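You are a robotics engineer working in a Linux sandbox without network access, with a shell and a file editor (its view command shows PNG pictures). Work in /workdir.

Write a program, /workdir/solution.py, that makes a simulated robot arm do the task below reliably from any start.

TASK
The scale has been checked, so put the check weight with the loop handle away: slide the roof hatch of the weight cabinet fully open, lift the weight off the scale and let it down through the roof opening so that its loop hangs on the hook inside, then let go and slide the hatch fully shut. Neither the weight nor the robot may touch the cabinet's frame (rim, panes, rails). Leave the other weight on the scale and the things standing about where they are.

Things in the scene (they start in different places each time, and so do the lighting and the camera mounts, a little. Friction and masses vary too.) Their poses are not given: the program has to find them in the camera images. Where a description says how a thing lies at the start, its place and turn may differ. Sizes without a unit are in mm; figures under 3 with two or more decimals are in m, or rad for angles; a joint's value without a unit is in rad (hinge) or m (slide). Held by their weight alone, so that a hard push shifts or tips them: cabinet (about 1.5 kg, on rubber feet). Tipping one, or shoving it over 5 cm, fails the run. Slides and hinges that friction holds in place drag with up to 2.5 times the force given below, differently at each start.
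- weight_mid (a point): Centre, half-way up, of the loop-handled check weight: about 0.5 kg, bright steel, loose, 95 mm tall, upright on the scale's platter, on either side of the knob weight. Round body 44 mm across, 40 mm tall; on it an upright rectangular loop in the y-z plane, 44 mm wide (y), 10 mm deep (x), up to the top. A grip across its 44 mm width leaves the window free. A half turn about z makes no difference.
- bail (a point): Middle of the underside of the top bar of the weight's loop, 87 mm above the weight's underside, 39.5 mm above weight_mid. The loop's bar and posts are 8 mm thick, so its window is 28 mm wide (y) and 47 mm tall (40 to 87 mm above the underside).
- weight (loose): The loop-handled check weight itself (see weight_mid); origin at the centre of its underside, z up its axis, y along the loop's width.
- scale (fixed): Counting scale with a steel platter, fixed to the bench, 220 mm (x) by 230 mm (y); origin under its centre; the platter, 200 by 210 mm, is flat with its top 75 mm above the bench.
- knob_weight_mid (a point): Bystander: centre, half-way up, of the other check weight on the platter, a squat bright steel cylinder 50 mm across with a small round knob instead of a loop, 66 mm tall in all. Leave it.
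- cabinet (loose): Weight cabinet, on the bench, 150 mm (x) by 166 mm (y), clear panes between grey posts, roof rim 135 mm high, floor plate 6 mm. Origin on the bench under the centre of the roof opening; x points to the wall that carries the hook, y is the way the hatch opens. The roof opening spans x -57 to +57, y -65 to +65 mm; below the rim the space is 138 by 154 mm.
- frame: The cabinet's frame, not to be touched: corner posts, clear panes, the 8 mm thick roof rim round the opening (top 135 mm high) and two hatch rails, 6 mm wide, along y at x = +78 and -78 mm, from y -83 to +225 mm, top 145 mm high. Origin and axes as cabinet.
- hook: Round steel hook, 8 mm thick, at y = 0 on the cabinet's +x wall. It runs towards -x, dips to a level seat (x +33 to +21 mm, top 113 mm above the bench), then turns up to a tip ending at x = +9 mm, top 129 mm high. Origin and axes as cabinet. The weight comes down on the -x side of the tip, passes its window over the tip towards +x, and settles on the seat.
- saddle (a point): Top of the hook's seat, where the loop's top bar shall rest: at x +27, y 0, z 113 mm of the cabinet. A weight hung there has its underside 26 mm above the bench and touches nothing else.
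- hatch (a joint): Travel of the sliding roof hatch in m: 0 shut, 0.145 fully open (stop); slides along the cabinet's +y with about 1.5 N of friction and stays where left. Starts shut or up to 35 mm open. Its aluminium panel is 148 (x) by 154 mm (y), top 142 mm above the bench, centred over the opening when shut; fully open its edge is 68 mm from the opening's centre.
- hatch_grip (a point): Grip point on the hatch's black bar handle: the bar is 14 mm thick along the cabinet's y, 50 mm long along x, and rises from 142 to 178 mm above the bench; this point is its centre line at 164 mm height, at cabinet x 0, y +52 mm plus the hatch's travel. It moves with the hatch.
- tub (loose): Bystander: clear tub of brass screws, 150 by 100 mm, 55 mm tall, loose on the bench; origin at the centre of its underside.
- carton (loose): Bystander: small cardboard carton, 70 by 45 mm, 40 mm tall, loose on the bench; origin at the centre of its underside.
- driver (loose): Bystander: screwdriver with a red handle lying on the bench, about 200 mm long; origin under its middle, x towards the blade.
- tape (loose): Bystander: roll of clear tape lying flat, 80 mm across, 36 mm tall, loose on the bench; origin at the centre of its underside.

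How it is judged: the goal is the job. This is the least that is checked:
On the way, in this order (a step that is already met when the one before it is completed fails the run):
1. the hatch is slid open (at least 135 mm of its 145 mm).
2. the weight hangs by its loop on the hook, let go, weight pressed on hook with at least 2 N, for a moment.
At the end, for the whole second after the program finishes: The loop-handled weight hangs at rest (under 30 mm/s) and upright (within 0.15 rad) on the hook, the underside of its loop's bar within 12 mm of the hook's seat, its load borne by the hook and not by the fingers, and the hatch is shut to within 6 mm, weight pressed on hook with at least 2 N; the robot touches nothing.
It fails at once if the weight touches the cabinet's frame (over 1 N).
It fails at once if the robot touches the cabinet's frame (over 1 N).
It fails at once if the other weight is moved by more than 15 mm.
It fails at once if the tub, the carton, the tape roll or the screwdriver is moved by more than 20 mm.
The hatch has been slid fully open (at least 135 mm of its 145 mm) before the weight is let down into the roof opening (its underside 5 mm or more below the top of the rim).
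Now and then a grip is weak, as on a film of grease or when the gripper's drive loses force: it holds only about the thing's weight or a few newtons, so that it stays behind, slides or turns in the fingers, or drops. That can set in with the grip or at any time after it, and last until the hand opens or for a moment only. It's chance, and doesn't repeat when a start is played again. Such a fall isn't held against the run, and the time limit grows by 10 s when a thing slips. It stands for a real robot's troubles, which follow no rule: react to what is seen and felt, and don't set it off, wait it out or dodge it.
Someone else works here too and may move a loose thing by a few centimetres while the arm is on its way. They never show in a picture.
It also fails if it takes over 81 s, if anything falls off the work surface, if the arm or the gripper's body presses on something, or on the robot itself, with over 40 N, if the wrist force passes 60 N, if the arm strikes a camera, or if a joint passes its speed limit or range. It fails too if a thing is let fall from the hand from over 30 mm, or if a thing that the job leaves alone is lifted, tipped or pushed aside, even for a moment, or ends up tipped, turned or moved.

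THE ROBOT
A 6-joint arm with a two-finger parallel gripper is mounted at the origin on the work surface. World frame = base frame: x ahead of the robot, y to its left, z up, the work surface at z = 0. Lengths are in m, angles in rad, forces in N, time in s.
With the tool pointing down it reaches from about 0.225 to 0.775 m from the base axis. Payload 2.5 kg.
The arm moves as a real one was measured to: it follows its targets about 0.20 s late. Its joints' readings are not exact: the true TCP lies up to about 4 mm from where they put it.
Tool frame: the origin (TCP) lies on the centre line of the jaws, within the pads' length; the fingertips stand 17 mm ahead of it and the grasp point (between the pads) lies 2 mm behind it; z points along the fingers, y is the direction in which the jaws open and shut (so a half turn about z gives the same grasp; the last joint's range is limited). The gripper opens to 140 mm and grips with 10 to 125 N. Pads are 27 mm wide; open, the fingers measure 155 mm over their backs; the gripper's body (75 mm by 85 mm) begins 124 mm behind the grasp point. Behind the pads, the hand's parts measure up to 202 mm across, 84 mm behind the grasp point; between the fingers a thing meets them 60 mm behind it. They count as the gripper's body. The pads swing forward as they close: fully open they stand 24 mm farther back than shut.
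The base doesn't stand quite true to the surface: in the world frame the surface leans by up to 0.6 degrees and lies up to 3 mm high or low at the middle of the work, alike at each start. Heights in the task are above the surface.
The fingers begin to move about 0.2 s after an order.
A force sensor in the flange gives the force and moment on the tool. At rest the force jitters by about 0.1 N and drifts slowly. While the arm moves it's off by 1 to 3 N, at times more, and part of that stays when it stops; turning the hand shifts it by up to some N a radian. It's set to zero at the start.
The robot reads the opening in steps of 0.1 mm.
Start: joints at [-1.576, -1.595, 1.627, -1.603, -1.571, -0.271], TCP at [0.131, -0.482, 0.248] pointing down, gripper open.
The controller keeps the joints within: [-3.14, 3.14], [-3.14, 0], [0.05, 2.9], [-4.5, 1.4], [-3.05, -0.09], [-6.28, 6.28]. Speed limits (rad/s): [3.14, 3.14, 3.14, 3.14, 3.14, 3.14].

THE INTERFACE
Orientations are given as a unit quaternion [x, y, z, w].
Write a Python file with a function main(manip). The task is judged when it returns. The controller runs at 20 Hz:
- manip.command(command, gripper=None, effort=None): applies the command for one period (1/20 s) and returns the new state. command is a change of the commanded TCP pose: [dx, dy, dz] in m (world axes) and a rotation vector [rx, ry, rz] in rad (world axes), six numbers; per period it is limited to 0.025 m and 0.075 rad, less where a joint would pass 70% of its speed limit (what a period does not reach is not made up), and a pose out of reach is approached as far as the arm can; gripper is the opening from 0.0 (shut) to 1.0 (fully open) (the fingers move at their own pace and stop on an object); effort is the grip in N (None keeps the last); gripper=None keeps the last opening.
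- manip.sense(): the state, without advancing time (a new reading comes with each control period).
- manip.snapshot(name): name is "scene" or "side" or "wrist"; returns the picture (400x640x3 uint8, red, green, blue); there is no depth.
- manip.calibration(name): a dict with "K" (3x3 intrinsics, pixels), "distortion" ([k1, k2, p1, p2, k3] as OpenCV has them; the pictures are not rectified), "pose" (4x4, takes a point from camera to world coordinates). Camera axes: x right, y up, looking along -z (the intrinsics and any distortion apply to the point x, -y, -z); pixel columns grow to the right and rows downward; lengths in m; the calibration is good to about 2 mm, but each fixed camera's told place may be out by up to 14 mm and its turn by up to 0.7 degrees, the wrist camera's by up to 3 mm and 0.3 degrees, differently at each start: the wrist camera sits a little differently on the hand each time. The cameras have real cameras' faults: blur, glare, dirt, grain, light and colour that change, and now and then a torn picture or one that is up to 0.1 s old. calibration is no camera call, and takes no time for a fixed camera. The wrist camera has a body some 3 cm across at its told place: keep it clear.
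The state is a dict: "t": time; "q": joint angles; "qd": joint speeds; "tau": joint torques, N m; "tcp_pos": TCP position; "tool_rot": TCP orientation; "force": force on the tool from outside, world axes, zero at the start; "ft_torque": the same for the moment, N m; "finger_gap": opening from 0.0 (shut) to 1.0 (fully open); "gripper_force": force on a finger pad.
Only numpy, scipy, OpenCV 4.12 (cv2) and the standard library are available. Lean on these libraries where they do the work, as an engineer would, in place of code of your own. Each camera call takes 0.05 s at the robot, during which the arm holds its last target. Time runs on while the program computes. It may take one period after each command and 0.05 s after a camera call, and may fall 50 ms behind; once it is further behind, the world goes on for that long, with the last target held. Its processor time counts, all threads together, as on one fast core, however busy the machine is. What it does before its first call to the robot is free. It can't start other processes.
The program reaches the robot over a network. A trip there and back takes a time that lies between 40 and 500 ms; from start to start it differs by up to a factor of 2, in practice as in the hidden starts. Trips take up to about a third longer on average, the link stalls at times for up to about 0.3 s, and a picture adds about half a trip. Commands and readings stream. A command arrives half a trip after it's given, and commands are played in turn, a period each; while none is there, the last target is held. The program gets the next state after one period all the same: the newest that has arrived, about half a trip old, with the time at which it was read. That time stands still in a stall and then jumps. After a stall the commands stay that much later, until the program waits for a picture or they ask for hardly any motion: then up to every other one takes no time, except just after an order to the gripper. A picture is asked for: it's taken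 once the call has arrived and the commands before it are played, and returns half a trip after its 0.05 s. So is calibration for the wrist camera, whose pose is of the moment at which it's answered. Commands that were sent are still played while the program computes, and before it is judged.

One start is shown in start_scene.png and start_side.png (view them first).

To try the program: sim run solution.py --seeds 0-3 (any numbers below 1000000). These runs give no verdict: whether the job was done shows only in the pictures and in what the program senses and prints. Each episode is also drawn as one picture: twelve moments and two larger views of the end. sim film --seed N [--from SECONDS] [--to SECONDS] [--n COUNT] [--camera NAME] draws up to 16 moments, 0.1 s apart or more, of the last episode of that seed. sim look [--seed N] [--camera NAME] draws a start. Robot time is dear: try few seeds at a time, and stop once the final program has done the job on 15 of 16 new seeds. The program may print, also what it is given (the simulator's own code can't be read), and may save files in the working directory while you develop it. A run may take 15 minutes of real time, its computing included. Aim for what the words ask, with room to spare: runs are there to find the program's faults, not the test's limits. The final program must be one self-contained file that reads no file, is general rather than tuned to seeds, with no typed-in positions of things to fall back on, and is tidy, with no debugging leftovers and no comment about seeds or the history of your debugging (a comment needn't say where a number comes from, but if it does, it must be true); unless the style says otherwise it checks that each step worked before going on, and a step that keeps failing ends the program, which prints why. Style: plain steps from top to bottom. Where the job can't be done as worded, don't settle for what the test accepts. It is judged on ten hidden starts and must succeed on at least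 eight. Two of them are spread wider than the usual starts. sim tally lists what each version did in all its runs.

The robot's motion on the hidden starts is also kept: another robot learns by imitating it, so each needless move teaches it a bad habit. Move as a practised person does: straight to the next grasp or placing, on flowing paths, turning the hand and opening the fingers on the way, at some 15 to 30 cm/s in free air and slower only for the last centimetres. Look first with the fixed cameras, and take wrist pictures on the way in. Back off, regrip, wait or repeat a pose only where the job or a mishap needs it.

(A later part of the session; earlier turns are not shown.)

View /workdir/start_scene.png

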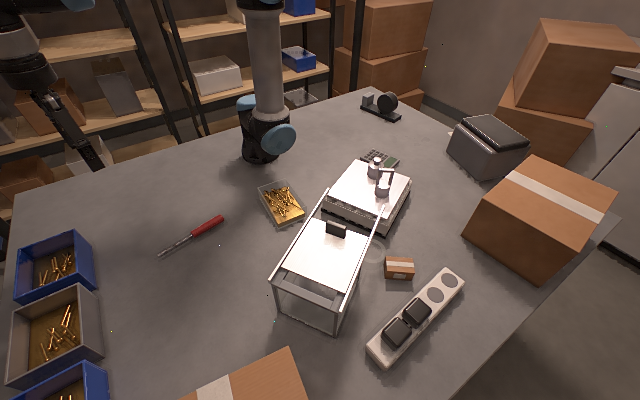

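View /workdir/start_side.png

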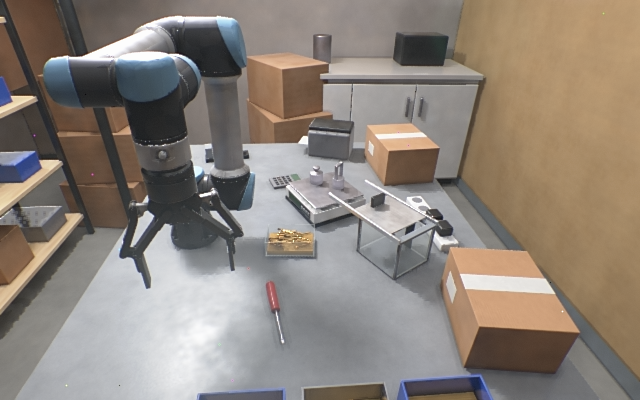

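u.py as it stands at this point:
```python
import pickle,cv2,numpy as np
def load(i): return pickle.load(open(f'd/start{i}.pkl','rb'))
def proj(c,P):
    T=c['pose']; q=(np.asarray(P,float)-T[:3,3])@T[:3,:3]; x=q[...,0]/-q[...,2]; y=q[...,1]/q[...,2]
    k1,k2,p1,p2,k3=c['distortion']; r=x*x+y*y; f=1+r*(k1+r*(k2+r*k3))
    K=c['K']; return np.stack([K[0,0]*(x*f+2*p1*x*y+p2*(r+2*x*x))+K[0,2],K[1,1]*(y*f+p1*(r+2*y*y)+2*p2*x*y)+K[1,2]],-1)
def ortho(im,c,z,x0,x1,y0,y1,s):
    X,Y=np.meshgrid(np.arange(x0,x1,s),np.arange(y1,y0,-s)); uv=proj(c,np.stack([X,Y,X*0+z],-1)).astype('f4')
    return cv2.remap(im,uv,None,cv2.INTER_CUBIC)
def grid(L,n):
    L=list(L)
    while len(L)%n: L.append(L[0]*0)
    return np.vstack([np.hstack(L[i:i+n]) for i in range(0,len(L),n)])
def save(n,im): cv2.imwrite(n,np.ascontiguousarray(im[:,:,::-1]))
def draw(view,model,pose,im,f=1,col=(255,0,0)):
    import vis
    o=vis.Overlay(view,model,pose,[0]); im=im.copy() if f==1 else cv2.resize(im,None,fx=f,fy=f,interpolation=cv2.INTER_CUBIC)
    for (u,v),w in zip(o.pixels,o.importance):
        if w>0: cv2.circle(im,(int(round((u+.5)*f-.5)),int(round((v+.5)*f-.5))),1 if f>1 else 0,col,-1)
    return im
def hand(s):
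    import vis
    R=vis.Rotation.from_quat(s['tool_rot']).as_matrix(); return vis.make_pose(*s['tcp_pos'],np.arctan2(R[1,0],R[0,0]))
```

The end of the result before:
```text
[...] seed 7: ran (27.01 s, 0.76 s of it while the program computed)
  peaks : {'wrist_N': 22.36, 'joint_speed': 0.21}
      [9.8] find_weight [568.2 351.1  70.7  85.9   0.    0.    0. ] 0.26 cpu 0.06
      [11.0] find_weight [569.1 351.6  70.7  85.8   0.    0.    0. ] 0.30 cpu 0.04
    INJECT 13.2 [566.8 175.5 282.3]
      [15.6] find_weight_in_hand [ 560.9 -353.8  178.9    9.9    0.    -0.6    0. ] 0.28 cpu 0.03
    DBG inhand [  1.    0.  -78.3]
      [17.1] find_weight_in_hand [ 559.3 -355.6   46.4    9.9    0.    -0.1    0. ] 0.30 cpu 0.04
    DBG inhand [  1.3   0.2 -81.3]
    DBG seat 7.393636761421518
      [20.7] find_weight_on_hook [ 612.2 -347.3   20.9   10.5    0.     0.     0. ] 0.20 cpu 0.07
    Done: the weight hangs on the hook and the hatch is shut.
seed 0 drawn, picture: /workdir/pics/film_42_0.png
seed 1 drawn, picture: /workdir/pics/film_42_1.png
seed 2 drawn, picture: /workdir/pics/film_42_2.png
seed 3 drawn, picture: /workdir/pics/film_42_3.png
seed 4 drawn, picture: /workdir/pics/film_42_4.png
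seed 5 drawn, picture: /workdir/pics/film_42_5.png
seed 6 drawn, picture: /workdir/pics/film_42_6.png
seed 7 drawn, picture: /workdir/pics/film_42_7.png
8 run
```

```bash
cd /workdir; python3 - <<'E'
from u import *
L=[]
for i in (1,2,3,5):
    log,pics,cal,fits=pickle.load(open(f'd/run{i}.pkl','rb'))
    w=[p for p in pics if p[0]=='wrist'][6:9]
    L+=[p[1] for p in w]+[w[0][1]*0]*(3-len(w))
save('a.png',grid(L,3))
log=pickle.load(open(f'd/run4.pkl','rb'))[0]
for c,g,s in log:
    if 10.5<s['t']<12.2: print(round(s['t'],2),round(s['tcp_pos'][2],4),round(s['finger_gap']*140,1),round(s['gripper_force'],1),s['force'].round(1))
E
sim film --seed 5 --from 12.5 --to 14 --n 12; sim film --seed 1 --from 11.8 --to 13 --n 12
```

View /workdir/a.png

```text
10.54 0.1479 72.0 0.0 [ 4.3 -1.7  0.8]
10.59 0.1479 72.0 0.0 [ 4.2 -1.7  0.6]
10.64 0.1478 71.1 0.0 [ 4.5 -1.6  0.6]
10.69 0.1478 60.0 0.0 [ 4.3 -1.7  0.5]
10.74 0.1478 47.5 0.0 [ 4.3 -1.6  0.5]
10.79 0.1479 43.4 20.7 [ 5.5 -2.4  0.7]
10.84 0.1479 43.4 20.8 [ 4.8 -2.1  1.9]
10.89 0.1479 43.4 20.8 [ 4.7 -2.   2.1]
10.94 0.1479 43.4 20.8 [ 4.8 -1.9  1.9]
10.99 0.1479 43.4 20.8 [ 4.8 -1.7  1.5]
11.04 0.1479 43.4 20.7 [ 5.1 -1.6 -0.2]
11.09 0.148 43.4 20.5 [ 5.1 -1.6 -1.5]
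11.14 0.1485 43.4 20.2 [ 4.8 -1.6 -1.8]
11.18 0.1494 43.4 19.9 [ 4.6 -1.8 -2.3]
11.24 0.152 43.2 19.9 [ 3.9 -1.4 -2.8]
11.29 0.1557 43.2 19.9 [ 4.4 -1.5 -3.4]
11.34 0.1612 43.1 19.9 [ 3.7 -1.7 -3.5]
11.39 0.1686 42.9 19.9 [ 3.8 -1.7 -3.8]
11.44 0.1778 42.5 19.8 [ 4.4 -1.3 -3. ]
11.49 0.1884 34.6 0.0 [ 5.6 -1.1 -1.8]
11.54 0.2 14.3 0.0 [ 4.1 -0.  -1.6]
11.59 0.2119 0.7 0.0 [ 4.4 -1.1  0. ]
11.64 0.2225 0.0 0.0 [ 5.6 -2.   0.3]
11.69 0.2302 0.0 0.0 [ 4.7 -1.5  1. ]
11.74 0.2354 0.9 0.0 [ 4.6 -1.1  0.6]
11.79 0.2386 11.9 0.0 [ 4.9 -1.7  0.4]
11.84 0.2407 24.4 0.0 [ 4.6 -1.8  0. ]
11.89 0.242 37.0 0.0 [ 4.3 -1.7  0.3]
11.94 0.2428 49.5 0.0 [ 4.8 -1.7  0.2]
11.98 0.2432 59.9 0.0 [ 4.7 -1.4 -0.1]
12.04 0.2436 71.4 0.0 [ 4.7 -1.6 -0.5]
12.09 0.2437 72.0 0.0 [ 4.8 -1.4 -0.3]
12.14 0.2439 72.0 0.0 [ 4.9 -1.6 -0.5]
12.19 0.244 72.0 0.0 [ 5.  -1.3 -0.6]
picture: /workdir/pics/part_1_5.png
picture: /workdir/pics/part_2_1.png
```

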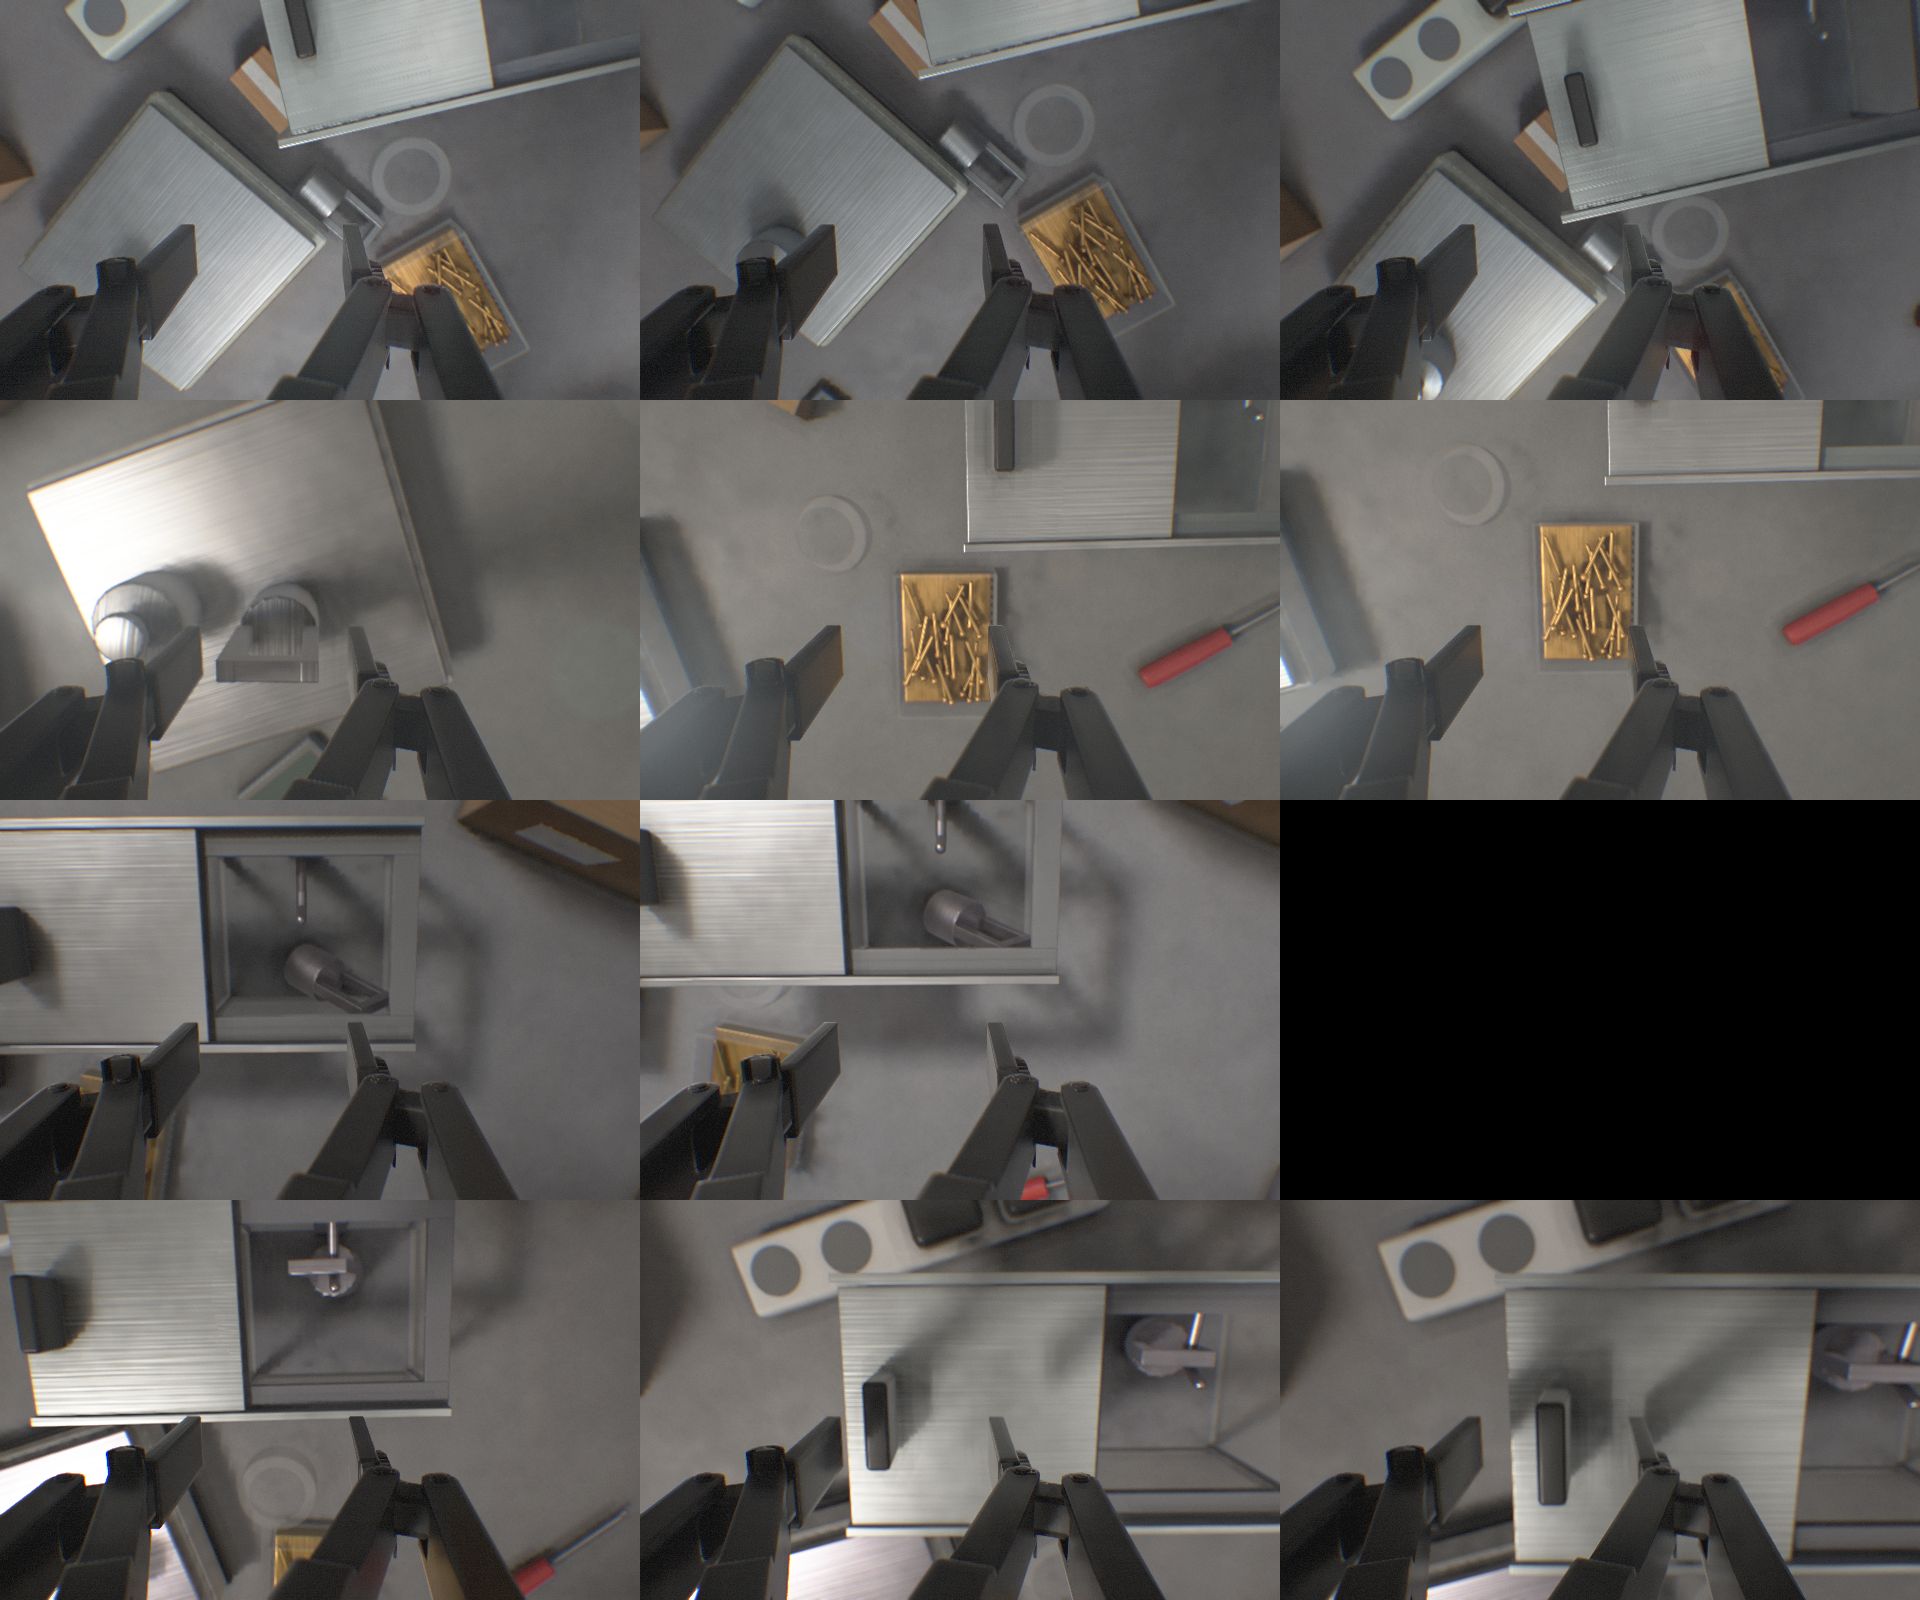

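View /workdir/pics/part_1_5.png

View /workdir/pics/film_42_2.png

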